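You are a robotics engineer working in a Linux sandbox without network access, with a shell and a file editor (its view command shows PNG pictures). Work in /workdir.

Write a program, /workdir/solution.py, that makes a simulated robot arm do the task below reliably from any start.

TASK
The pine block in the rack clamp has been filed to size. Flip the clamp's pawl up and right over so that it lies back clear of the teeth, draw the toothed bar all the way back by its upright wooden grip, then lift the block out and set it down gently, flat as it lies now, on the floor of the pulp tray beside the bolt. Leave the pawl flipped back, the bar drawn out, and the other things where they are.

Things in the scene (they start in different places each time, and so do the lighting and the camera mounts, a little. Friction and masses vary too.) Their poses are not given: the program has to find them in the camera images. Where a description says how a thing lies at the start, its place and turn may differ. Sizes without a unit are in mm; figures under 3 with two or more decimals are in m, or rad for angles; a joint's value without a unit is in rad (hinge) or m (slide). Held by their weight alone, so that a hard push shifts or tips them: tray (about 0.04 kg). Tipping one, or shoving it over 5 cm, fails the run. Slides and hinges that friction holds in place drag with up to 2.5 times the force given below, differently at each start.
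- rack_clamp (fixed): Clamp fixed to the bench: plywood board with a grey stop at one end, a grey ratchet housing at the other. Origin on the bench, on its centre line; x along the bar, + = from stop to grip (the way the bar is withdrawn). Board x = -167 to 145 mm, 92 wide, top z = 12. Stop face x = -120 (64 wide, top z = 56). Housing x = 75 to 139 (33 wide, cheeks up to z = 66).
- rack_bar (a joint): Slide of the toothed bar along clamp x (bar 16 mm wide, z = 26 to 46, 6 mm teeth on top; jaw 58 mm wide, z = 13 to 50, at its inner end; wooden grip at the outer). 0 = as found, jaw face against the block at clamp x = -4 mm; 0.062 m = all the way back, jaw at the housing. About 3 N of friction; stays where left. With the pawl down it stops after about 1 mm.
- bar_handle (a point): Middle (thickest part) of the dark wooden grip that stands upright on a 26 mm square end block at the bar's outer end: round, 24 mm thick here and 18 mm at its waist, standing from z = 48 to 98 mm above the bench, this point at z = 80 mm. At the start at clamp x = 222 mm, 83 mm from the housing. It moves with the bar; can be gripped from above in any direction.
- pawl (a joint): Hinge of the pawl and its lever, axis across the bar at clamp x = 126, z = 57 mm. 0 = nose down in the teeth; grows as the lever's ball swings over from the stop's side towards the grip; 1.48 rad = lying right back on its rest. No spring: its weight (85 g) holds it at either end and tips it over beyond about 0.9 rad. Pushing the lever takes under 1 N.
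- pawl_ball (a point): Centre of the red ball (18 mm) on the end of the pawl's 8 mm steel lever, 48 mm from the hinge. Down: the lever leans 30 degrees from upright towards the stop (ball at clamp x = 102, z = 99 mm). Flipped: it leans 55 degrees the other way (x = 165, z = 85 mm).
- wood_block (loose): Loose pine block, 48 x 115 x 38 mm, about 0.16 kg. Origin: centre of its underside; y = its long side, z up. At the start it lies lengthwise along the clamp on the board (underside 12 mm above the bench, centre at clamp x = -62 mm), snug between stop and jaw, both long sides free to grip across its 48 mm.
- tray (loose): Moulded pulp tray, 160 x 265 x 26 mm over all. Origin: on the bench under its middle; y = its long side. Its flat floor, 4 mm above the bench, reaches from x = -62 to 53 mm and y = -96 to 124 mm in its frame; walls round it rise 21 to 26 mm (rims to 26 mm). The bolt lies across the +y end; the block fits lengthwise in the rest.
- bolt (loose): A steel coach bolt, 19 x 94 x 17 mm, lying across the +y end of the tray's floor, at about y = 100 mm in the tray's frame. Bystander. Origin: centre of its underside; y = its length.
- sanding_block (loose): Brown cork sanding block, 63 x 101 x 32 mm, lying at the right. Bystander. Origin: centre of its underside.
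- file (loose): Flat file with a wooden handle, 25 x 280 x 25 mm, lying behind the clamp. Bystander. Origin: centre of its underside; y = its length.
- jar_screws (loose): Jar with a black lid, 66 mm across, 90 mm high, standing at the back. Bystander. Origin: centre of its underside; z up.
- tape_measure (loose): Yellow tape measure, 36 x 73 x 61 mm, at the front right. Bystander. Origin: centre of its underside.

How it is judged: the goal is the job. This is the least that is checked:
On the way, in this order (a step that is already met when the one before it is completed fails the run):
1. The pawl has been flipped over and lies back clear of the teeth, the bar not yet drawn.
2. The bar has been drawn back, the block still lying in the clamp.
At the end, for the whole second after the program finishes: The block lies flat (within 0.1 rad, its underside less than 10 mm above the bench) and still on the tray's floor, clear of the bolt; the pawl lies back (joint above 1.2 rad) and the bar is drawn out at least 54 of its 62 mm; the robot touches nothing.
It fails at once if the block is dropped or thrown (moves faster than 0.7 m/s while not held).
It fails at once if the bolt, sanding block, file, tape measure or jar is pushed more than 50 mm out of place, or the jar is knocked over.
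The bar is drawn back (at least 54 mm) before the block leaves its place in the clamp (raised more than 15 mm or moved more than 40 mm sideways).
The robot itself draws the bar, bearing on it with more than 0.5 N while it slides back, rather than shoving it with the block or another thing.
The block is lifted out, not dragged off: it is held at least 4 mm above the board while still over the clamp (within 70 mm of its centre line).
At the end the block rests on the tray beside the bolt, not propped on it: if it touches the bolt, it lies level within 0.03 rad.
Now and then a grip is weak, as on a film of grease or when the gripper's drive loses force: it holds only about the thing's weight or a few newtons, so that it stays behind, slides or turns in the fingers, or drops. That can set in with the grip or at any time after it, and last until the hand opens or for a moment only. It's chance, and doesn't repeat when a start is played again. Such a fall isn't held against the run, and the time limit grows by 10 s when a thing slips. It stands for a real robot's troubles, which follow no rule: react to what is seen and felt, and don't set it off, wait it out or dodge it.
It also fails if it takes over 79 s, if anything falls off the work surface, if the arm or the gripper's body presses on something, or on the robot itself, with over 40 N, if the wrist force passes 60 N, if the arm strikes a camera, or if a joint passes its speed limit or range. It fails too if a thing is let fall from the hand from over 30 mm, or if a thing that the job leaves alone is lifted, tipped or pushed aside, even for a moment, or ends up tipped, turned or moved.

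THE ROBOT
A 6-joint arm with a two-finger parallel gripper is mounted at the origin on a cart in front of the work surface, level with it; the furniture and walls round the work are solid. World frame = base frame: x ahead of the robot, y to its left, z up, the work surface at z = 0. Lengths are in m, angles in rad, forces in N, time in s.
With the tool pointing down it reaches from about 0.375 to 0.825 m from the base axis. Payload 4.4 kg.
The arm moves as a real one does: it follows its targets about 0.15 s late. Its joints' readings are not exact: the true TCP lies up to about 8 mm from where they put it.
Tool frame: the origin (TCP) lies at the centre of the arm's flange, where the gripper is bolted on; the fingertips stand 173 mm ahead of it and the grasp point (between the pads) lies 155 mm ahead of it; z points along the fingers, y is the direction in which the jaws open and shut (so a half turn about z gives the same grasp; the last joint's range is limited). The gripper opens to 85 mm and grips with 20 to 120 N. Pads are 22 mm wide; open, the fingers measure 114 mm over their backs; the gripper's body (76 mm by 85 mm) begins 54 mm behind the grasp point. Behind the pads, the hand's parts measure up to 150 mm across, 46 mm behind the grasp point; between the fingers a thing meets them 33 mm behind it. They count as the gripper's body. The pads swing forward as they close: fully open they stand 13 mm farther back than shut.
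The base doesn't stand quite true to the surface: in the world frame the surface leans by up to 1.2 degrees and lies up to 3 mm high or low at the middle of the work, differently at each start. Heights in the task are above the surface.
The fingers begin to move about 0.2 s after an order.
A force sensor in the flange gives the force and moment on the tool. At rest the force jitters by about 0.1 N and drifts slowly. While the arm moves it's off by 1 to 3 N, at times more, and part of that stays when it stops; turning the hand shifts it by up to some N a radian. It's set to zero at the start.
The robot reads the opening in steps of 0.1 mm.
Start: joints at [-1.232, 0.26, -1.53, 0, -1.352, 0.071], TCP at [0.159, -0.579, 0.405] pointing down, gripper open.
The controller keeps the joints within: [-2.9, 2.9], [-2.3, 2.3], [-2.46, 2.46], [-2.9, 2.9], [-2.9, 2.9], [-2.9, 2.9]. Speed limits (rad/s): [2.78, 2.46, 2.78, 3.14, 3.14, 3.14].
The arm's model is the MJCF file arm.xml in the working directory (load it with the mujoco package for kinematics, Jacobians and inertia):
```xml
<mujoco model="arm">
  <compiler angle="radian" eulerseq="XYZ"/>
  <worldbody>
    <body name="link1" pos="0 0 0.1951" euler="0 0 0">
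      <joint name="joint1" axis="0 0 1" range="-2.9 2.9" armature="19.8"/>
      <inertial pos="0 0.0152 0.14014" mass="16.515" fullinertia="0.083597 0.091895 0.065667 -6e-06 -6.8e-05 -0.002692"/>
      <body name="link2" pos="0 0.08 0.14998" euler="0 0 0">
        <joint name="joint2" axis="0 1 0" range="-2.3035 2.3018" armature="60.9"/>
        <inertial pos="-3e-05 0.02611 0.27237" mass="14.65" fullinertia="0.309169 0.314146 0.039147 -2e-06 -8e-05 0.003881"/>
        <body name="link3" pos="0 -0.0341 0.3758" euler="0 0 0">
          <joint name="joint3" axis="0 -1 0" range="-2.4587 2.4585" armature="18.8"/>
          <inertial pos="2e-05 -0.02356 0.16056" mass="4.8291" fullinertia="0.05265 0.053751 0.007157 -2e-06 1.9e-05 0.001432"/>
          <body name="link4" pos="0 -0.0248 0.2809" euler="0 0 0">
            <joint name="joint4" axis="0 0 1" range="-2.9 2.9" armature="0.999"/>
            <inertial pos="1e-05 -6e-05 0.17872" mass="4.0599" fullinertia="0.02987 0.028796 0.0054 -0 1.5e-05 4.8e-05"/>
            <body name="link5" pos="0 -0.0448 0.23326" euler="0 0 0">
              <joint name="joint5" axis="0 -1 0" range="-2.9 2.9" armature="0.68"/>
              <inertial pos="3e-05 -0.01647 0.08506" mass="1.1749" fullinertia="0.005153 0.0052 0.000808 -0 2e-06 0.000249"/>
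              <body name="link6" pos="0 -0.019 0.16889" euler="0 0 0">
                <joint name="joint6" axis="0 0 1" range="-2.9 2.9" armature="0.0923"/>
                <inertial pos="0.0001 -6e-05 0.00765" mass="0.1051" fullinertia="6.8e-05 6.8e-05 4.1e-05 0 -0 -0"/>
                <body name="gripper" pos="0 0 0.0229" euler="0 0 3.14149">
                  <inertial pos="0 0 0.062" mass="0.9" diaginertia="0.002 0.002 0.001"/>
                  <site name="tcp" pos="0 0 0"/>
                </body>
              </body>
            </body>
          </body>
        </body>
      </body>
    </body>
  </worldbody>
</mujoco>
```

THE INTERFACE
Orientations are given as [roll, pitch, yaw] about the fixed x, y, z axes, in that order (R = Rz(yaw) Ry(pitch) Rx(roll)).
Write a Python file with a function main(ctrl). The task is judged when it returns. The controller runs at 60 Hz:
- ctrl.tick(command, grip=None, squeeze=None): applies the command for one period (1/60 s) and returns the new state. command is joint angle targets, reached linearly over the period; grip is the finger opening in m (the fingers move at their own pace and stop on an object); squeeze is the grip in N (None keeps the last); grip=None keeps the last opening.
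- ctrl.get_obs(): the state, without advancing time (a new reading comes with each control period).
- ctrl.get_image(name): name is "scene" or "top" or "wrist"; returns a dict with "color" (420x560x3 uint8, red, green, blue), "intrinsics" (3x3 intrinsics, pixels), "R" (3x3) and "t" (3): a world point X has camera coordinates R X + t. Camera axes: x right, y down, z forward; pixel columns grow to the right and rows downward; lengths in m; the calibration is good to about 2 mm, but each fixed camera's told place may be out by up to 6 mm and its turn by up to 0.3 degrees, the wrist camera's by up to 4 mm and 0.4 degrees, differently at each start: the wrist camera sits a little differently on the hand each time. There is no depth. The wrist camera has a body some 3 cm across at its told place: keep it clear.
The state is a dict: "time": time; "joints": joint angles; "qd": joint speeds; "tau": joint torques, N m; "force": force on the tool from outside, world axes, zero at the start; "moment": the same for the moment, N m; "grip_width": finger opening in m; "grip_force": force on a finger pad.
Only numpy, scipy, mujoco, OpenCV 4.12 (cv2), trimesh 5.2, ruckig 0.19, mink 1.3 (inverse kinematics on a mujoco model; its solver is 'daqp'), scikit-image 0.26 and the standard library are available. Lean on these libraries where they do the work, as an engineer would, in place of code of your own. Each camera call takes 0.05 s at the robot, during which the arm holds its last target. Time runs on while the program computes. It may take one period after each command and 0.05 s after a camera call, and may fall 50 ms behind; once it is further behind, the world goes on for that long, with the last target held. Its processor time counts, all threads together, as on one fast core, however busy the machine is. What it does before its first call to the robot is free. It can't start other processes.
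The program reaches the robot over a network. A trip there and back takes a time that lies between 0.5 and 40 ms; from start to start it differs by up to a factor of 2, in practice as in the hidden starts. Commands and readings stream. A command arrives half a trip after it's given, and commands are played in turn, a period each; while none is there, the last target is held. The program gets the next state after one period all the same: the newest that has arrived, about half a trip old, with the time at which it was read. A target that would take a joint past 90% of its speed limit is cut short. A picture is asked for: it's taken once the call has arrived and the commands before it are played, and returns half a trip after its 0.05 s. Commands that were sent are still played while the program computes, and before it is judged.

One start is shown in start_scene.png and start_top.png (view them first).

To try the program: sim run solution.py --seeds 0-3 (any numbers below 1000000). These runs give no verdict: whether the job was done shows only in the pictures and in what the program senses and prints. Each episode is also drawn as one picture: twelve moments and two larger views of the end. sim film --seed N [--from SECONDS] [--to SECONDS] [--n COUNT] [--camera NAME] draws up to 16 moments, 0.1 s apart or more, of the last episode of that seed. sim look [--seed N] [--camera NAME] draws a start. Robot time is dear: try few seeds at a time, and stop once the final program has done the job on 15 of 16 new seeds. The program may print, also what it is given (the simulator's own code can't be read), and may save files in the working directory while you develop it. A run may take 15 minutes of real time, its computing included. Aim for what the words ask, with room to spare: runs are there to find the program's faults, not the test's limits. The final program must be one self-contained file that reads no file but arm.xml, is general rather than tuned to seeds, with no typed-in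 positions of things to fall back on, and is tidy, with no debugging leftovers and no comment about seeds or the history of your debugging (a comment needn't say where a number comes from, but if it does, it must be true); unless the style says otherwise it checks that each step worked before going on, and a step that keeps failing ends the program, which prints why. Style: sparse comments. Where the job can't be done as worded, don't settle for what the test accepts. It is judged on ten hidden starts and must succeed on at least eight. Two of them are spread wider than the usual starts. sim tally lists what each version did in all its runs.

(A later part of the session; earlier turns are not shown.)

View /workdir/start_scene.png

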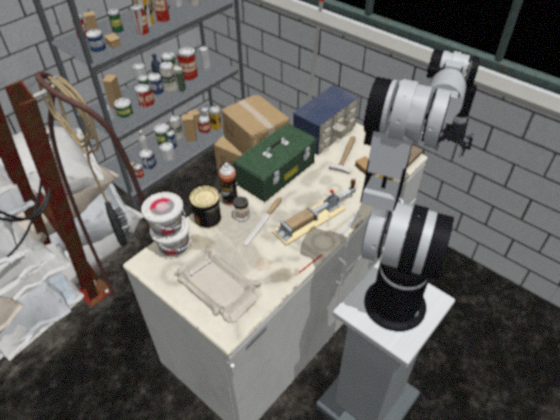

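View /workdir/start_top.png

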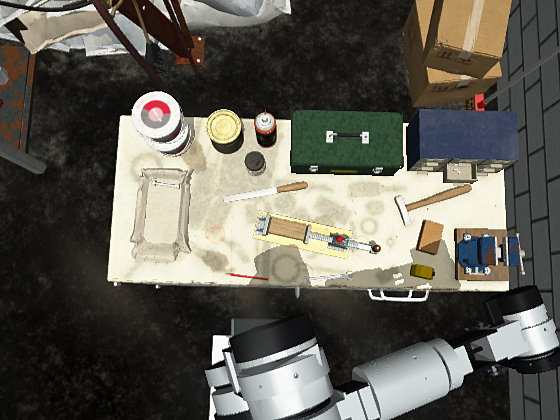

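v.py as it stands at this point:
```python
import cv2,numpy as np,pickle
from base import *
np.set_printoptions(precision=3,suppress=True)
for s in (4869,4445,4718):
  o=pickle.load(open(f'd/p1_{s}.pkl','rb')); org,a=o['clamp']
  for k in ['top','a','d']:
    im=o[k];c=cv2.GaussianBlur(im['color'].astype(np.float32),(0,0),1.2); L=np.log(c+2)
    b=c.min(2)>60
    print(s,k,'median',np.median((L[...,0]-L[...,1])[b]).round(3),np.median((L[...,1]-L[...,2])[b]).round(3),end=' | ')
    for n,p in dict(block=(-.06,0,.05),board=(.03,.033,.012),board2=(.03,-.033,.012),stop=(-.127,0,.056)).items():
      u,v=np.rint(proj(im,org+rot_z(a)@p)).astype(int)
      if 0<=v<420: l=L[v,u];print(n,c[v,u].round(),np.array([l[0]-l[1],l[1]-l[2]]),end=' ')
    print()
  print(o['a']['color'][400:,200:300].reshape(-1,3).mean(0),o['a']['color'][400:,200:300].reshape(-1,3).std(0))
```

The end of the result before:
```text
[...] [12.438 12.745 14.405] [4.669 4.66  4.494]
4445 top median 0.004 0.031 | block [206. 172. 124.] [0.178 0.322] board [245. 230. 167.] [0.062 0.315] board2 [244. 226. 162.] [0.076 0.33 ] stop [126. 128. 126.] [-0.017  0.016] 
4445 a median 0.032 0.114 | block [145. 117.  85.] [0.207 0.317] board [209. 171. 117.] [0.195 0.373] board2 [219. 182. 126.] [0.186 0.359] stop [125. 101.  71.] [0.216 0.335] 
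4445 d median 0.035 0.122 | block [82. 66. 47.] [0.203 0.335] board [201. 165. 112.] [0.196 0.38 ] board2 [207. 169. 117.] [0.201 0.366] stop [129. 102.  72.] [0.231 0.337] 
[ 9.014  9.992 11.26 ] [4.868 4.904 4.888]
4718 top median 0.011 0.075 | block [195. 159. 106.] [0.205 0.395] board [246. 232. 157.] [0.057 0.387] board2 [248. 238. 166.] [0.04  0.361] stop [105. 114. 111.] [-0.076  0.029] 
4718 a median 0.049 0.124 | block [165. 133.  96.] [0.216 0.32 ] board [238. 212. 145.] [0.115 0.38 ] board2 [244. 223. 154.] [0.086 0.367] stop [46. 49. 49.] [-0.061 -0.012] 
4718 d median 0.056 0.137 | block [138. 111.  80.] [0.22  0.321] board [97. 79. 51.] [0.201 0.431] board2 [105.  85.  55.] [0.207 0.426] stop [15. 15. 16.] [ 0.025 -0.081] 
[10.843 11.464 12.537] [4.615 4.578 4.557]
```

```bash
cd /workdir; cat > v.py <<'E'
import cv2,numpy as np,pickle
rows=[]
for s in (4869,4445,4718):
  o=pickle.load(open(f'd/p1_{s}.pkl','rb'))
  r=[]
  for k in ['d','e']:
    c=o[k]['color'];r.append(c[...,::-1])
    c=np.log(cv2.GaussianBlur(c.astype(np.float32),(0,0),1.5)+2)
    rg=c[...,0]-c[...,1];gb=c[...,1]-c[...,2]
    f=rg-.6*gb;f-=np.median(f[c[...,2]>4]);f=(f+.05)/.17
    r.append(cv2.applyColorMap(np.clip(f*255,0,255).astype(np.uint8),cv2.COLORMAP_TURBO))
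  rows.append(np.hstack(r))
cv2.imwrite('m.png',np.vstack(rows))
E
python v.py
```

View /workdir/m.png

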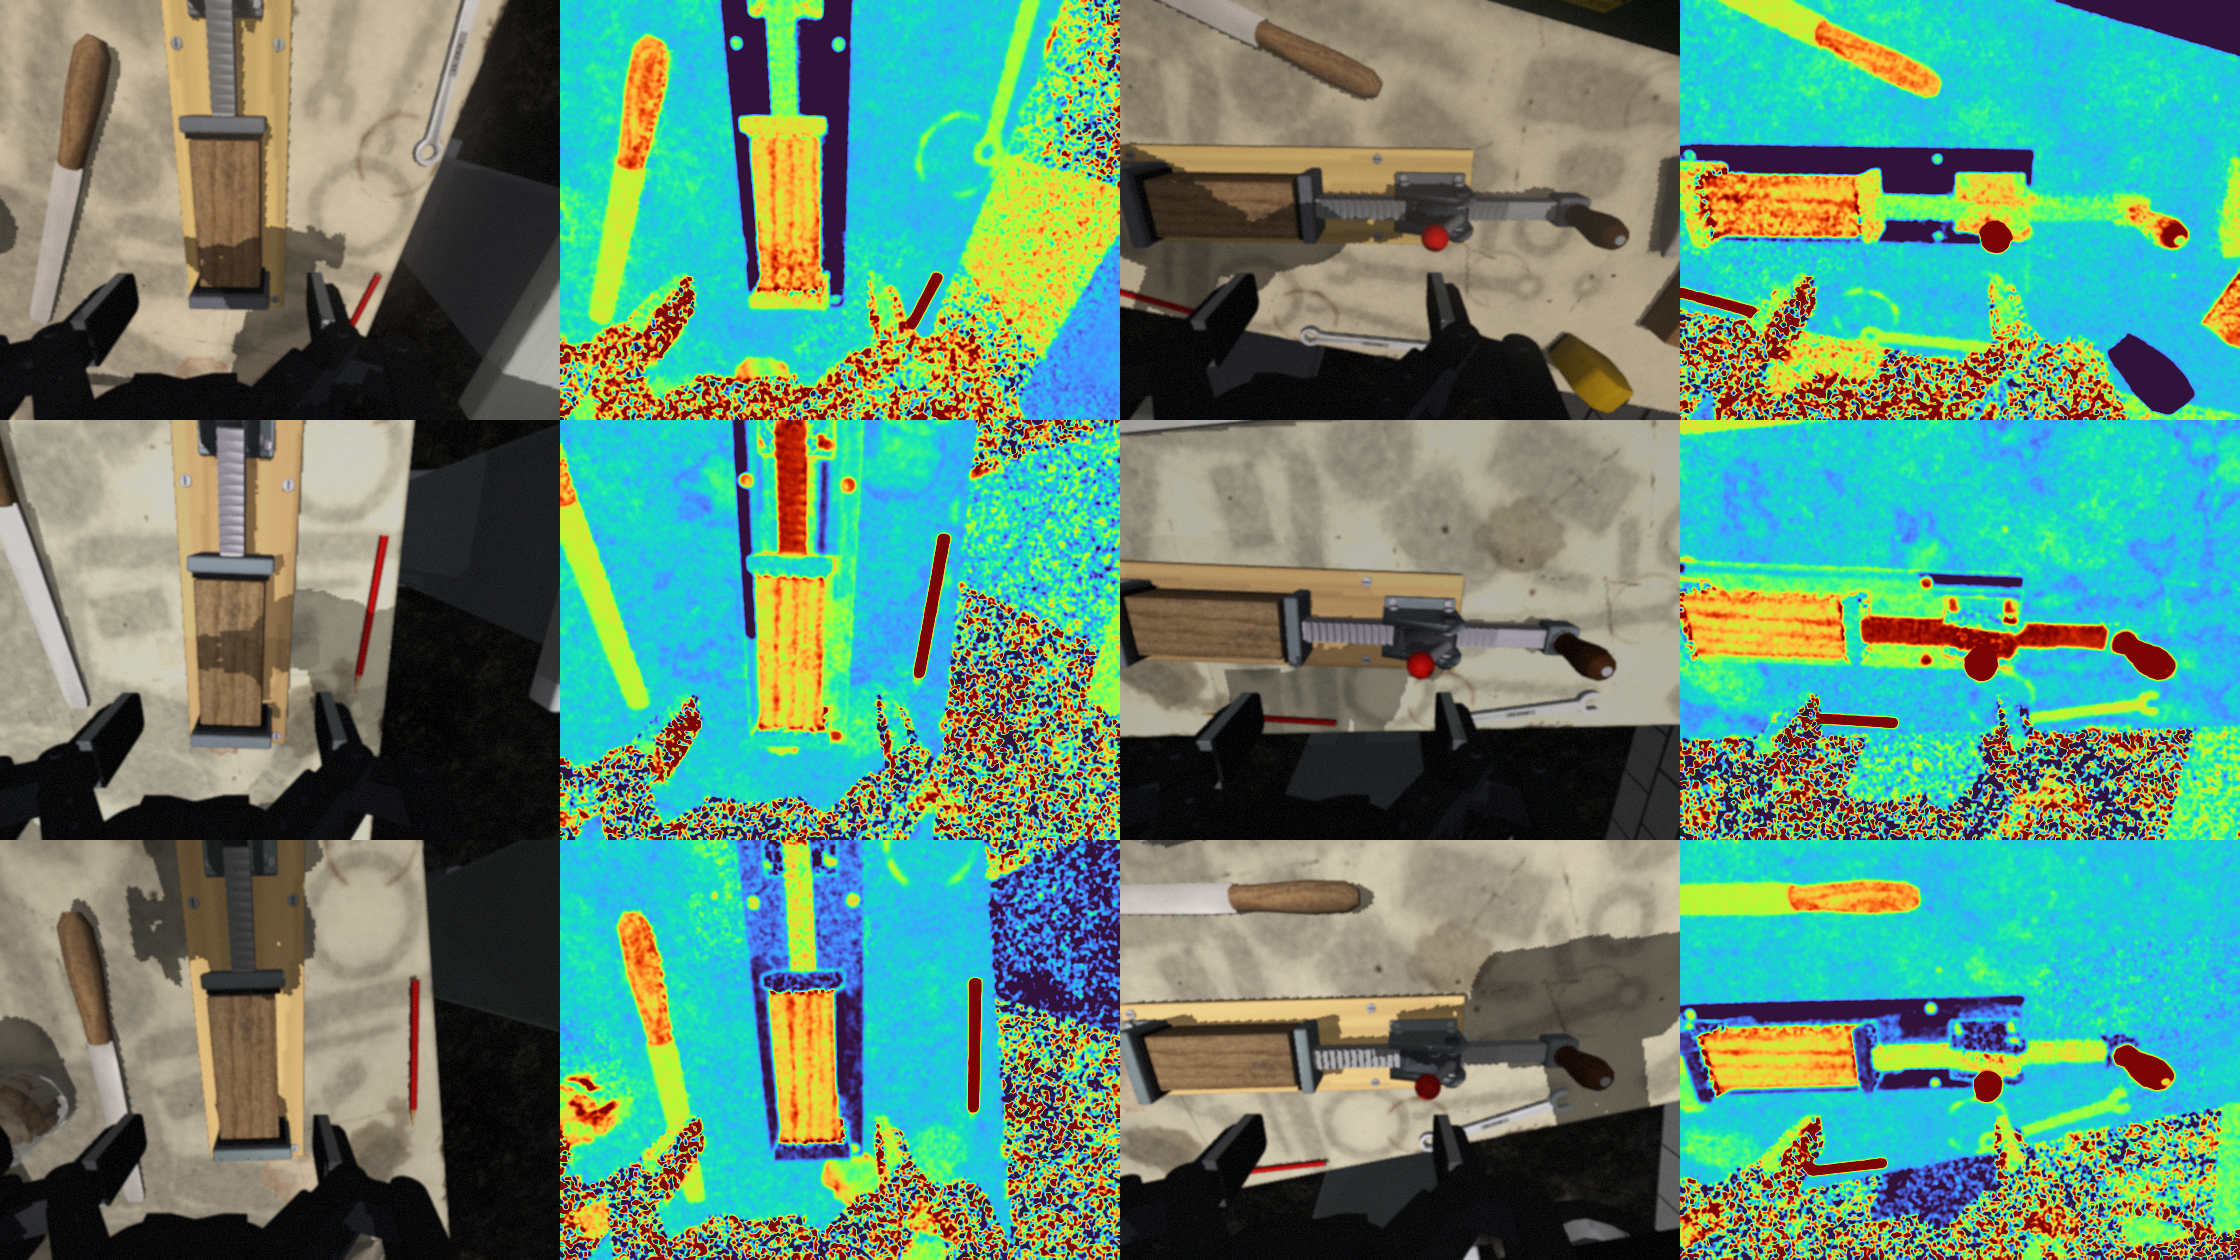

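```bash
cd /workdir; cat > solution.py <<'E'
"""Release the rack clamp and move the pine block to the pulp tray."""
import itertools
from dataclasses import dataclass

import cv2
import mink
import mujoco
import numpy as np
from ruckig import ControlInterface, InputParameter, OutputParameter, Result, Ruckig
from scipy.optimize import least_squares
from scipy.spatial.transform import Rotation

cv2.setNumThreads(1)

DT = 1 / 60
TIP = 0.173
OPEN = 0.085
UP = np.array([0.0, 0.0, 1.0])
TRIES = 4
REACH = ((0.25, 0.90), (-0.70, 0.70))

# Clamp frame.
BALL_DOWN = np.array([0.102, 0.0, 0.099])
BALL_BACK = np.array([0.165, 0.0, 0.085])
KNOB = np.array([0.222, 0.0, 0.085])
SEAT = np.array([-0.062, 0.0, 0.031])
STROKE = 0.062
STOP_TOP = 0.056

# Long side first, about the centre.
BLOCK = np.array([0.115, 0.048, 0.038])
CORNERS = np.array(list(itertools.product((-0.5, 0.5), repeat=3))) * BLOCK
GRASP_HEIGHT = 0.008

# Tray as the cameras show it: x towards the bolt, origin in the middle of the outline.
TRAY_OUTLINE = np.array([[142, 84], [152, -82], [-85, -84], [-120, -96],
                         [-120, -60], [-157, -56], [-157, 76], [-100, 84]]) / 1000
TRAY_FLOOR = np.array([[118, 53], [118, -53], [-90, -53], [-90, 53]]) / 1000
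TRAY_FLOOR_Z = 0.004


class Failure(Exception):
    pass


def rot_z(angle):
    return Rotation.from_euler("z", angle).as_matrix()


def wrap(angle, about=0.0, period=2 * np.pi):
    return about + (angle - about + period / 2) % period - period / 2


@dataclass
class Frame:
    origin: np.ndarray
    yaw: float

    def world(self, points):
        return np.asarray(points) @ rot_z(self.yaw).T + self.origin

    def local(self, points):
        return (np.asarray(points) - self.origin) @ rot_z(self.yaw)

    def pose(self, x, y, z):
        return np.r_[self.world([x, y, z]), self.yaw]


def hand_yaw(point, yaw):
    """Of the two equal grasps, the one that keeps the last joint well in range."""
    return wrap(yaw, np.arctan2(point[1], point[0]) - 0.9, np.pi)


# ---------------------------------------------------------------- vision

class View:
    def __init__(self, shot):
        self.K, self.R, self.t = shot["intrinsics"], shot["R"], shot["t"]
        self.eye = -self.R.T @ self.t
        self.raw = shot["color"].astype(np.float32)
        self.rgb = cv2.GaussianBlur(self.raw, (0, 0), 1.3)
        # Log colour ratios relative to the bench cancel shadows and the light's tint.
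        log = np.log(self.rgb + 2)
        self.rg, self.gb = log[..., 0] - log[..., 1], log[..., 1] - log[..., 2]
        bench = self.rgb[..., 2] > np.percentile(self.rgb[::4, ::4, 2], 60)
        self.rg -= np.median(self.rg[bench])
        self.gb -= np.median(self.gb[bench])

    def project(self, points):
        p = (np.asarray(points) @ self.R.T + self.t) @ self.K.T
        return p[..., :2] / p[..., 2:]

    def on_plane(self, pixel, z):
        ray = self.R.T @ np.linalg.solve(self.K, np.r_[pixel, 1.0])
        return self.eye + ray * (z - self.eye[2]) / ray[2]

    def sample(self, image, points):
        uv = self.project(points).astype(np.float32)
        return cv2.remap(image.astype(np.float32), uv[..., 0], uv[..., 1], cv2.INTER_LINEAR)

    def red(self):
        return (self.raw[..., 0] > 35) & (self.raw[..., 1:].max(2) < 0.42 * self.raw[..., 0])

    def dark_wood(self):
        return (self.rg - 0.3 * self.gb > 0.1) & (self.rgb[..., 0] > 16)

    def pine(self):
        mask = (self.rg - 0.6 * self.gb > 0.045) & (self.rg > 0.09) & (self.rgb[..., 0] > 24)
        return smoothed(mask, 5)

    def discs(self, mask, diameter, z):
        """Pixel centres of the blobs that look like a disc of this size at height z."""
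        found = []
        for contour in outlines(mask):
            hull = cv2.convexHull(contour)
            m = cv2.moments(hull)
            if m["m00"] < 6:
                continue
            pixel = np.array([m["m10"], m["m01"]]) / m["m00"]
            depth = (self.R @ self.on_plane(pixel, z) + self.t)[2]
            sides = (np.array(cv2.minAreaRect(hull)[1]) + 1) * depth / self.K[0, 0] / diameter
            if 0.65 < sides.min() and sides.max() < 1.6:
                found.append(pixel)
        return found

    def disc_near(self, mask, diameter, point, radius):
        pixels = self.discs(smoothed(mask, 3), diameter, point[2])
        misses = [np.linalg.norm(self.on_plane(p, point[2]) - point) for p in pixels]
        return pixels[np.argmin(misses)] if pixels and min(misses) < radius else None

    def match(self, image, z, region, shape, yaws, cell):
        """Best (score, Frame) of a flat shape on the plane z.

        shape(draw) gives the template; draw(polygon, grow) fills a polygon at the yaw tried.
        """
        half = int(shape.radius / cell) + 1
        xs, ys = (np.arange(lo - half * cell, hi + half * cell, cell) for lo, hi in region)
        gx, gy = np.meshgrid(xs, ys)
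        plan = self.sample(image, np.dstack([gx, gy, np.full_like(gx, z)]))
        best = (-np.inf, None)
        for yaw in yaws:
            scores = cv2.matchTemplate(plan, shape.template(yaw, cell, half), cv2.TM_CCORR)
            _, score, _, (i, j) = cv2.minMaxLoc(scores)
            if score > best[0]:
                best = (score, Frame(np.array([xs[i + half], ys[j + half], z]), yaw))
        return best


class Shape:
    """Template that scores the mean over a polygon (less a hole) against the bands beside it."""

    def __init__(self, outline, band, hole=None):
        self.outline, self.band, self.hole = outline, band, hole
        self.radius = np.linalg.norm(outline, axis=1).max() + band

    def template(self, yaw, cell, half):
        inside = np.zeros((2 * half + 1,) * 2, np.uint8)
        for polygon, value in ((self.outline, 1), (self.hole, 0)):
            if polygon is not None:
                points = polygon @ rot_z(yaw)[:2, :2].T / cell + half
                cv2.fillPoly(inside, [np.rint(points * 16).astype(np.int32)], value, shift=4)
        gap = cv2.distanceTransform(1 - inside, cv2.DIST_L2, 3) * cell
        beside = (gap > 0) & (gap <= self.band)
        return (inside / inside.sum() - beside / beside.sum()).astype(np.float32)


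def smoothed(mask, size):
    kernel = cv2.getStructuringElement(cv2.MORPH_ELLIPSE, (size, size))
    mask = cv2.morphologyEx(mask.astype(np.uint8), cv2.MORPH_CLOSE, kernel)
    return cv2.morphologyEx(mask, cv2.MORPH_OPEN, kernel)


def outlines(mask):
    return cv2.findContours(mask.astype(np.uint8), cv2.RETR_EXTERNAL, cv2.CHAIN_APPROX_NONE)[0]


def around(point, margin):
    return [(c - margin, c + margin) for c in point[:2]]


def spot_clamp(top):
    """Rough clamp frame: a red ball with block, board and grip in line with it."""
    board = [[x, y, 0.012] for x in np.arange(-0.11, 0.07, 0.02) for y in (-0.038, 0.038)]
    block = [[x, y, 0.05] for x in np.arange(-0.11, -0.01, 0.02) for y in (-0.012, 0.012)]
    knob = [KNOB + [x, y, 0] for x in (-0.005, 0.005) for y in (-0.005, 0.005)]
    cues = ((board, np.clip(top.gb / 0.25, 0, 1)),
            (block, np.clip(top.rg / 0.15, 0, 1)),
            (knob, np.clip(1.3 - top.raw[..., 1] / 150, 0, 1)))
    yaws = np.radians(np.arange(-180, 180))
    turns = Rotation.from_euler("z", yaws[:, None]).as_matrix().transpose(0, 2, 1)
    best = (1.6, None)
    for pixel in top.discs(top.red(), 0.018, BALL_DOWN[2]):
        ball = top.on_plane(pixel, BALL_DOWN[2])
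        if not all(lo < c < hi for c, (lo, hi) in zip(ball, REACH)):
            continue
        scores = sum(top.sample(cue, (points - BALL_DOWN) @ turns + ball).mean(1) for points, cue in cues)
        k = scores.argmax()
        if scores[k] > best[0]:
            best = (scores[k], Frame(ball - BALL_DOWN @ turns[k], yaws[k]))
    return best[1]


def spot_tray(top):
    """Rough tray frame: a ring of walls darker than the floor and the bench."""
    grey = np.log(top.raw[..., 1] + 2)
    dip = cv2.morphologyEx(grey, cv2.MORPH_BLACKHAT, np.ones((17, 17), np.uint8))
    plain = (np.abs(top.gb) < 0.15) & (np.abs(top.rg) < 0.1) & (top.raw[..., 1] > 70)
    walls = np.where(plain, np.clip(dip / 0.12, 0, 1), 0.3)
    shape = Shape(TRAY_OUTLINE, 0.02, TRAY_FLOOR)
    score, tray = top.match(walls, 0.015, REACH, shape, np.radians(np.arange(-180, 180, 4)), 0.006)
    return tray if score > 0.2 else None


def fit_tray(view, rough):
    """Tray frame from close by, where it is a shade pinker than the bench."""
    pink = cv2.GaussianBlur(view.rg - 0.4 * view.gb, (0, 0), 1.5)
    lit = view.rgb[..., 1] > 35
    pink = np.clip((pink - np.percentile(pink[lit], 30)) / 0.025, 0, 1)
    pink = np.where(lit, pink, 0.3) - 0.3
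    yaws = np.radians(np.arange(-12, 12.1, 1.5)) + rough.yaw
    score, tray = view.match(pink, 0.02, around(rough.origin, 0.05), Shape(TRAY_OUTLINE, 0.02),
                             np.r_[yaws, yaws + np.pi], 0.003)
    return tray if score > 0.25 else None


def spot_block(view, point, margin):
    shape = Shape(CORNERS[[0, 2, 6, 4], :2], 0.015)
    score, top = view.match(view.pine(), 0.045, around(point, margin), shape,
                            np.radians(np.arange(0, 180, 5)), 0.003)
    return Frame(top.origin - UP * BLOCK[2] / 2, top.yaw) if score > 0.45 else None


def silhouette(view, centre, axes):
    pixels = view.project(CORNERS @ axes.T + centre).astype(np.float32)
    return cv2.convexHull(pixels)[:, 0].astype(float)


def outside(polygon, pixels):
    edges = np.roll(polygon, -1, 0) - polygon
    normals = edges[:, ::-1] * [1, -1] / np.linalg.norm(edges, axis=1, keepdims=True)
    return (pixels @ normals.T - (polygon * normals).sum(1)).max(1)


def fit_block(views, rough):
    """Centre and axes of the box whose silhouettes fit the pine in the views, or None."""
    rims = []
    for view in views:
        guess = silhouette(view, rough.origin, rot_z(rough.yaw))
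        blobs = [c[:, 0].astype(float) for c in outlines(view.pine()) if len(c) > 100]
        rim = [b[outside(guess, b) < 30][::5] for b in blobs if outside(guess, b).min() < 5]
        if not rim:
            return None
        rims.append(np.vstack(rim))

    def axes(p):
        return Rotation.from_euler("xyz", p[3:]).as_matrix()

    def misses(p, roll):
        gaps = [outside(silhouette(v, p[:3], axes(p)), rim) for v, rim in zip(views, rims)]
        return np.concatenate(gaps + [20 * (p[3:5] - [roll, 0])])

    fits = [least_squares(misses, np.r_[rough.origin, roll, 0, rough.yaw], args=(roll,), loss="soft_l1",
                          x_scale=[0.01] * 3 + [0.2] * 3, max_nfev=40) for roll in (0, np.pi / 2)]
    fit = min(fits, key=lambda f: f.cost)
    return (fit.x[:3], axes(fit.x)) if np.median(np.abs(fit.fun)) < 2.5 else None


# ---------------------------------------------------------------- motion

class Arm:
    """Moves the downward-pointing hand; a pose is the shut fingertips' x, y, z and the yaw."""

    def __init__(self, ctrl):
        model = mujoco.MjModel.from_xml_path("arm.xml")
        self.config = mink.Configuration(model)
        self.task = mink.FrameTask("tcp", "site", position_cost=1.0, orientation_cost=1.0)
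        self.limits = [mink.ConfigurationLimit(model)]
        self.reading = mink.Configuration(model)
        self.ctrl = ctrl
        self.obs = ctrl.get_obs()
        self.config.update(self.obs["joints"])
        self.pose = self.measured()
        self.force = np.array(self.obs["force"])
        self.lens = Frame(self.pose[:3], self.pose[3]).local(View(ctrl.get_image("wrist")).eye)

    @property
    def width(self):
        return self.obs["grip_width"]

    def measured(self):
        self.reading.update(self.obs["joints"])
        T = self.reading.get_transform_frame_to_world("tcp", "site").as_matrix()
        return np.r_[T[:3, 3] + TIP * T[:3, 2], np.arctan2(T[1, 0], T[0, 0])]

    def step(self, pose, grip=None, squeeze=None):
        self.pose = np.array(pose, float)
        down = mink.SO3.from_rpy_radians(np.pi, 0.0, self.pose[3])
        self.task.set_target(mink.SE3.from_rotation_and_translation(down, self.pose[:3] + TIP * UP))
        for _ in range(2):
            velocity = mink.solve_ik(self.config, [self.task], DT, "daqp", 1e-8, limits=self.limits)
            self.config.integrate_inplace(velocity, DT)
        self.obs = self.ctrl.tick(self.config.q, grip=grip, squeeze=squeeze)
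        self.force += 0.4 * (self.obs["force"] - self.force)

    def wait(self, seconds):
        for _ in range(round(seconds / DT)):
            self.step(self.pose)

    def tare(self):
        self.wait(0.35)
        return self.force.copy()

    def move(self, goal, speed=0.35, accel=1.0, until=None):
        """Straight move that brakes if until() comes true; returns whether it did."""
        start, delta = self.pose, np.asarray(goal) - self.pose
        length = max(np.linalg.norm(delta[:3]), 0.25 * abs(delta[3]), 1e-6)
        planner, state, out = Ruckig(1, DT), InputParameter(1), OutputParameter(1)
        state.target_position = [length]
        state.max_velocity, state.max_acceleration, state.max_jerk = [speed], [accel], [8 * accel]
        stopped, result = False, Result.Working
        while result == Result.Working:
            result = planner.update(state, out)
            out.pass_to_input(state)
            self.step(start + delta * out.new_position[0] / length)
            if until and not stopped and until():
                stopped = True
                state.control_interface = ControlInterface.Velocity
                state.max_acceleration, state.max_jerk = [2.0], [40.0]
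        return stopped

    def feel(self, goal, speed, limit):
        """Move until something resists with the limit force; returns whether it did."""
        zero = self.tare()
        way = np.asarray(goal)[:3] - self.pose[:3]
        way /= np.linalg.norm(way)
        touch = []

        def blocked():
            touch[:] = self.measured()[:3]
            return (zero - self.force) @ way > limit

        if self.move(goal, speed, 0.5, blocked):
            self.move(np.r_[touch, self.pose[3]], 0.1, 2.0)
            return True
        return False

    def rise(self, z):
        if z > self.pose[2]:
            self.move(np.r_[self.pose[:2], z, self.pose[3]], 0.25)

    def travel(self, goal):
        """Across at the greater of the two heights."""
        self.rise(min(goal[2], 0.15))
        self.move(goal)

    def fingers(self, width, squeeze=None, wait=True, yielding=False):
        """Set the opening; if yielding, let the hand centre itself on a fixed thing."""
        zero = self.force.copy()
        side = rot_z(self.pose[3])[:, 1]
        self.step(self.pose, width, squeeze)
        widths = []
        while wait and len(widths) < 150:
            push = (self.force - zero) @ side if yielding else 0.0
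            push -= np.clip(push, -2.0, 2.0)
            self.step(self.pose + np.r_[side * push * 2e-4 * DT, 0])
            widths.append(self.width)
            if len(widths) > 27 and np.ptp(widths[-10:]) < 3e-4 and abs(push) < 2.0:
                break

    def look(self):
        self.wait(0.4)
        return View(self.ctrl.get_image("wrist"))

    def look_from(self, eye, yaw):
        self.travel(np.r_[eye - rot_z(yaw) @ self.lens, yaw])
        return self.look()


# ---------------------------------------------------------------- the job

def survey_clamp(arm, rough):
    """Clamp frame in the arm's own coordinates, from two wrist views of ball and grip."""
    for attempt in range(TRIES):
        side = 0.008 * attempt
        first = arm.look_from(rough.world([KNOB[0] - 0.01, side, 0.29]), rough.yaw)
        second = arm.look_from(rough.world([0.09, side, 0.29]), rough.yaw)
        sights = [(v, BALL_DOWN, v.disc_near(v.red(), 0.018, rough.world(BALL_DOWN), 0.04))
                  for v in (first, second)]
        sights.append((first, KNOB, first.disc_near(first.dark_wood(), 0.024, rough.world(KNOB), 0.04)))
        if any(pixel is None for _, _, pixel in sights):
            continue

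        def misses(p):
            return np.concatenate([v.project(Frame(p[:3], p[3]).world(x)) - pixel for v, x, pixel in sights])

        fit = least_squares(misses, np.r_[rough.origin, rough.yaw])
        if np.abs(fit.fun).max() < 4 and abs(fit.x[2]) < 0.025:
            return Frame(fit.x[:3], fit.x[3])
    raise Failure("the wrist camera could not make out the clamp's ball and grip")


def survey_tray(arm, rough, bench_z):
    yaw = hand_yaw(rough.origin, rough.yaw)
    for attempt in range(TRIES):
        view = arm.look_from(Frame(rough.origin, yaw).world([0.05, 0.02 * attempt, 0.37]), yaw)
        tray = fit_tray(view, rough)
        if tray:
            return Frame(np.r_[tray.origin[:2], bench_z], tray.yaw)
    raise Failure("the wrist camera could not make out the tray")


def flip_pawl(arm, clamp):
    for attempt in range(TRIES):
        arm.fingers(0.004, 20, wait=False)
        arm.travel(clamp.pose(0.066, 0, 0.135))
        arm.fingers(0.004)
        if not arm.feel(clamp.pose(0.066, 0, 0.090), 0.08, 12):
            arm.feel(clamp.pose(0.137 + 0.002 * attempt, 0, 0.090), 0.05, 12)
            arm.wait(0.3)
        arm.move(arm.pose - np.r_[rot_z(clamp.yaw) @ [0.008, 0, 0], 0])
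        arm.rise(clamp.origin[2] + 0.145)
        arm.fingers(OPEN)
        view = arm.look_from(clamp.world([BALL_BACK[0] + 0.02, 0, 0.29]), clamp.yaw)
        if view.disc_near(view.red(), 0.018, clamp.world(BALL_BACK), 0.006) is not None:
            return
    raise Failure("the pawl would not stay flipped back")


def find_knob(arm, clamp, drawn):
    """Where the grip stands in the clamp frame, seen from above where it should be."""
    for attempt in range(TRIES):
        expected = KNOB + [drawn, 0, 0]
        view = arm.look_from(clamp.world([expected[0] - 0.01, 0.008 * attempt, 0.29]), clamp.yaw)
        pixel = view.disc_near(view.dark_wood(), 0.024, clamp.world(expected), STROKE + 0.01)
        if pixel is not None:
            knob = clamp.local(view.on_plane(pixel, clamp.world(KNOB)[2]))
            if abs(knob[1]) < 0.008:
                return knob
    raise Failure("lost sight of the bar's grip")


def pull(arm, clamp, distance):
    """Draw the held grip to the end stop, giving way sideways and in height."""
    axes = rot_z(clamp.yaw)
    zero, held = arm.tare(), arm.width
    gone = speed = 0.0
    while gone < distance + 0.006 and arm.width > held - 0.005:
        force = (arm.force - zero) @ axes
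        if -force[0] > 16:
            break
        wanted = 0.045 if gone < distance - 0.010 else 0.008
        speed += np.clip(wanted - speed, -0.25 * DT, 0.25 * DT)
        give = 2e-4 * (force - np.clip(force, -3.0, 3.0))
        arm.step(arm.pose + np.r_[axes @ [speed, give[1], give[2]] * DT, 0])
        gone += speed * DT
    arm.move(arm.pose - np.r_[axes @ [0.0015, 0, 0], 0])


def draw_bar(arm, clamp):
    knob = KNOB
    for _ in range(TRIES):
        arm.fingers(0.06, wait=False)
        arm.travel(clamp.pose(knob[0], knob[1], 0.125))
        if not arm.feel(clamp.pose(knob[0], knob[1], 0.062), 0.08, 12):
            arm.wait(0.3)
            arm.fingers(0.0, 40, yielding=True)
            if 0.015 < arm.width < 0.030:
                pull(arm, clamp, KNOB[0] + STROKE - knob[0])
        arm.fingers(OPEN)
        knob = find_knob(arm, clamp, STROKE)
        if knob[0] - KNOB[0] > STROKE - 0.003:
            return
        print(f"bar drawn only {1000 * (knob[0] - KNOB[0]):.0f} mm")
    raise Failure("the bar would not come all the way back")


def find_block(arm, near, yaw):
    """Centre and axes of the block lying somewhere round a point."""
    for attempt in range(TRIES):
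        shift = rot_z(yaw) @ [0.06, 0.04 * attempt * (-1) ** attempt, 0]
        wide = arm.look_from(np.r_[near[:2], 0.36] + shift, yaw)
        rough = spot_block(wide, near, 0.08 + 0.05 * attempt)
        if rough is None:
            continue
        rough.yaw = hand_yaw(rough.origin, rough.yaw)
        close = arm.look_from(rough.world([0.04, 0, 0.27]), rough.yaw)
        block = fit_block([wide, close], rough)
        if block:
            return block
    raise Failure("lost sight of the block")


def lies_in_tray(tray, centre, axes):
    corners = tray.local(CORNERS @ axes.T + centre)
    return (abs(axes[2, 2]) > np.cos(0.1) and np.abs(corners[:, 0]).max() < 0.086
            and np.abs(corners[:, 1]).max() < 0.052)


def grasp_block(arm, centre, axes):
    yaw = hand_yaw(centre, np.arctan2(axes[1, 0], axes[0, 0]))
    grasp = np.r_[centre - UP * (BLOCK[2] / 2 - GRASP_HEIGHT), yaw]
    arm.fingers(0.076, wait=False)
    arm.travel(np.r_[grasp[:2], 0.135, yaw])
    arm.move(grasp + [0, 0, 0.05, 0])
    arm.feel(grasp, 0.05, 8)
    if arm.pose[2] > grasp[2] + 0.018:
        return False
    arm.wait(0.2)
    arm.fingers(0.0, 40)
    return abs(arm.width - BLOCK[1]) < 0.005


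def carry_block(arm, clamp, tray):
    """Take the held block to the tray's floor; returns whether it stayed in the hand."""
    held = arm.width

    def lost():
        return arm.width < held - 0.005

    seated = np.linalg.norm((clamp.local(arm.pose[:3]) - SEAT)[:2]) < 0.015
    off_stop = rot_z(clamp.yaw) @ [0.008 * seated, 0, 0]
    height = clamp.origin[2] + STOP_TOP + GRASP_HEIGHT + 0.018
    floor = tray.origin[2] + TRAY_FLOOR_Z + GRASP_HEIGHT
    spot, yaw = tray.origin[:2], hand_yaw(tray.origin, tray.yaw)
    route = ((arm.pose + np.r_[off_stop + 0.015 * UP, 0], 0.06),
             (np.r_[(arm.pose[:3] + off_stop)[:2], height, arm.pose[3]], 0.15),
             (np.r_[spot, height, yaw], 0.25),
             (np.r_[spot, floor + 0.035, yaw], 0.12))
    for goal, speed in route:
        if arm.move(goal, speed, 0.6, lost):
            return False
    return arm.feel(np.r_[spot, floor - 0.02, yaw], 0.015, 4) and not lost()


def move_block(arm, clamp, tray):
    centre, axes = clamp.world(SEAT), rot_z(clamp.yaw)
    for _ in range(TRIES):
        if not grasp_block(arm, centre, axes):
            print("no grip on the block")
        elif not carry_block(arm, clamp, tray):
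            print("the block slipped")
        arm.fingers(0.066)
        arm.rise(0.12)
        arm.fingers(OPEN, wait=False)
        centre, axes = find_block(arm, arm.pose[:3], arm.pose[3])
        if lies_in_tray(tray, centre, axes):
            return
        if abs(axes[2, 2]) < np.cos(0.7):
            raise Failure("the block has tumbled off its flat face and cannot be righted from above")
    raise Failure("the block could not be put in the tray")


def spot_things(arm):
    for _ in range(TRIES):
        top = View(arm.ctrl.get_image("top"))
        clamp, tray = spot_clamp(top), spot_tray(top)
        if clamp and tray:
            return clamp, tray
    raise Failure(f"the top camera does not show the {'tray' if clamp else 'clamp'}")


def main(ctrl):
    arm = Arm(ctrl)
    try:
        clamp, tray = spot_things(arm)
        arm.move(np.r_[clamp.world([0.16, 0, 0.24]), clamp.yaw])
        clamp = survey_clamp(arm, clamp)
        flip_pawl(arm, clamp)
        draw_bar(arm, clamp)
        tray = survey_tray(arm, tray, clamp.origin[2])
        move_block(arm, clamp, tray)
        print("done")
    except Failure as failure:
        print(f"stopped: {failure}")
    arm.wait(0.3)
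E
cat > t_off.py <<'E'
import pickle,time,glob
from solution import *
import solution as S
np.set_printoptions(precision=4,suppress=True)
om=View.match
def m(self,*a):
    r=om(self,*a);m.s=r[0];return r
View.match=m
o=pickle.load(open('d/p1_4869.pkl','rb'))
T=[]
for s in range(10,46):
    sh=dict(o['top']);sh['color']=cv2.imread(f'tops/{s}.png')[...,::-1].copy()
    t=time.process_time();v=View(sh);c=spot_clamp(v);tr=spot_tray(v);print(s,round(m.s,2),round(time.process_time()-t,2),end=' | ')
    I=sh['color'][...,::-1].copy()
    if tr: cv2.polylines(I,[v.project(tr.world(np.c_[TRAY_OUTLINE,np.zeros(8)])).round().astype(np.int32)],True,(255,0,0))
    if c: cv2.polylines(I,[v.project(c.world([SEAT,KNOB])).round().astype(np.int32)],True,(0,255,0))
    T.append(I[130:300,95:445])
cv2.imwrite('m2.png',np.vstack([np.hstack(T[i:i+6]) for i in range(0,36,6)]))
print()
for s in (4869,4445,4718):
    o=pickle.load(open(f'd/p1_{s}.pkl','rb'))
    v=View(o['top']);c=spot_clamp(v);tr=spot_tray(v);print(c,tr)
    print(fit_tray(View(o['t']),tr),m.s)
    V={k:View(o[k]) for k in 'abcdef'}
    for k,v in V.items():
        b=v.disc_near(v.red(),.018,c.world(BALL_DOWN),.04);h=v.disc_near(v.dark_wood(),.024,c.world(KNOB),.04)
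        print(k,b is not None and c.local(v.on_plane(b,.099)),h is not None and c.local(v.on_plane(h,.085)))
    r=spot_block(V['a'],c.world(SEAT),.1);print(r,m.s)
    t=time.process_time();b=fit_block([V['a'],V['d']],r);print(c.local(b[0]),Rotation.from_matrix(b[1]).as_euler('xyz'),time.process_time()-t)
E
python t_off.py
```

View /workdir/m2.png

```text
10 0.49 0.08 | 11 0.41 0.08 | 12 0.51 0.07 | 13 0.34 0.07 | 14 0.4 0.08 | 15 0.51 0.08 | 16 0.34 0.08 | 17 0.49 0.08 | 18 0.51 0.08 | 19 0.39 0.08 | 20 0.31 0.08 | 21 0.45 0.07 | 22 0.5 0.08 | 23 0.38 0.08 | 24 0.48 0.07 | 25 0.4 0.09 | 26 0.46 0.08 | 27 0.38 0.08 | 28 0.45 0.07 | 29 0.46 0.08 | 30 0.38 0.08 | 31 0.47 0.08 | 32 0.37 0.07 | 33 0.36 0.08 | 34 0.53 0.08 | 35 0.5 0.08 | 36 0.54 0.08 | 37 0.39 0.08 | 38 0.5 0.08 | 39 0.45 0.08 | 40 0.46 0.08 | 41 0.48 0.08 | 42 0.45 0.08 | 43 0.36 0.08 | 44 0.32 0.08 | 45 0.44 0.08 | 
Frame(origin=array([ 0.4881, -0.1007, -0.    ]), yaw=np.float64(-1.3439035240356338)) Frame(origin=array([0.502, 0.272, 0.015]), yaw=np.float64(-3.141592653589793))
Frame(origin=array([0.515, 0.285, 0.02 ]), yaw=np.float64(-0.15707963267948966)) 0.5049713253974915
a [0.1084 0.0092 0.099 ] [0.2316 0.0101 0.085 ]
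b [0.1051 0.009  0.099 ] [0.2301 0.0087 0.085 ]
c [0.1089 0.01   0.099 ] False
d False False
e [0.1119 0.0017 0.099 ] [0.2392 0.0014 0.085 ]
f [0.1206 0.0041 0.099 ] False
Frame(origin=array([ 0.4822, -0.0383,  0.026 ]), yaw=np.float64(1.8325957145940461)) 0.8366673588752747
[-0.0601  0.0095  0.0266] [0.     0.     1.8326] 0.01555199200000068
Frame(origin=array([ 0.4471,  0.0071, -0.    ]), yaw=np.float64(-1.6231562043547265)) Frame(origin=array([0.502, 0.368, 0.015]), yaw=np.float64(0.13962634015954636))
Frame(origin=array([0.5  , 0.372, 0.02 ]), yaw=np.float64(0.16580627893946132)) 0.6634743809700012
a [0.0936 0.0022 0.099 ] [0.2178 0.0006 0.085 ]
b [0.0869 0.0016 0.099 ] [ 0.2166 -0.0001  0.085 ]
c [0.0941 0.0024 0.099 ] False
d False False
e [ 0.1013 -0.0034  0.099 ] False
f [0.1073 0.0032 0.099 ] False
Frame(origin=array([0.4524, 0.086 , 0.026 ]), yaw=np.float64(1.5707963267948966)) 0.822320818901062
[-0.0769  0.0031  0.0329] [ 0.0013 -0.014   1.5438] 0.028468482000000073
Frame(origin=array([ 0.4705, -0.0392, -0.    ]), yaw=np.float64(-1.7802358370342162)) Frame(origin=array([0.538, 0.338, 0.015]), yaw=np.float64(-0.13962634015954636))
Frame(origin=array([0.53 , 0.342, 0.02 ]), yaw=np.float64(-0.11344640137963141)) 0.6454687714576721
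a [ 0.1002 -0.0017  0.099 ] [ 0.2208 -0.0013  0.085 ]
b [ 0.099  -0.0017  0.099 ] [ 0.2219 -0.0017  0.085 ]
c [ 0.0996 -0.0016  0.099 ] False
d False False
e [ 0.1058 -0.0054  0.099 ] False
f [0.1093 0.0002 0.099 ] False
Frame(origin=array([0.4854, 0.0324, 0.026 ]), yaw=np.float64(1.3962634015954636)) 0.82255619764328
[-0.0728 -0.0008  0.0263] [ 0.     -0.0115  1.3875] 0.018496793999999817
```

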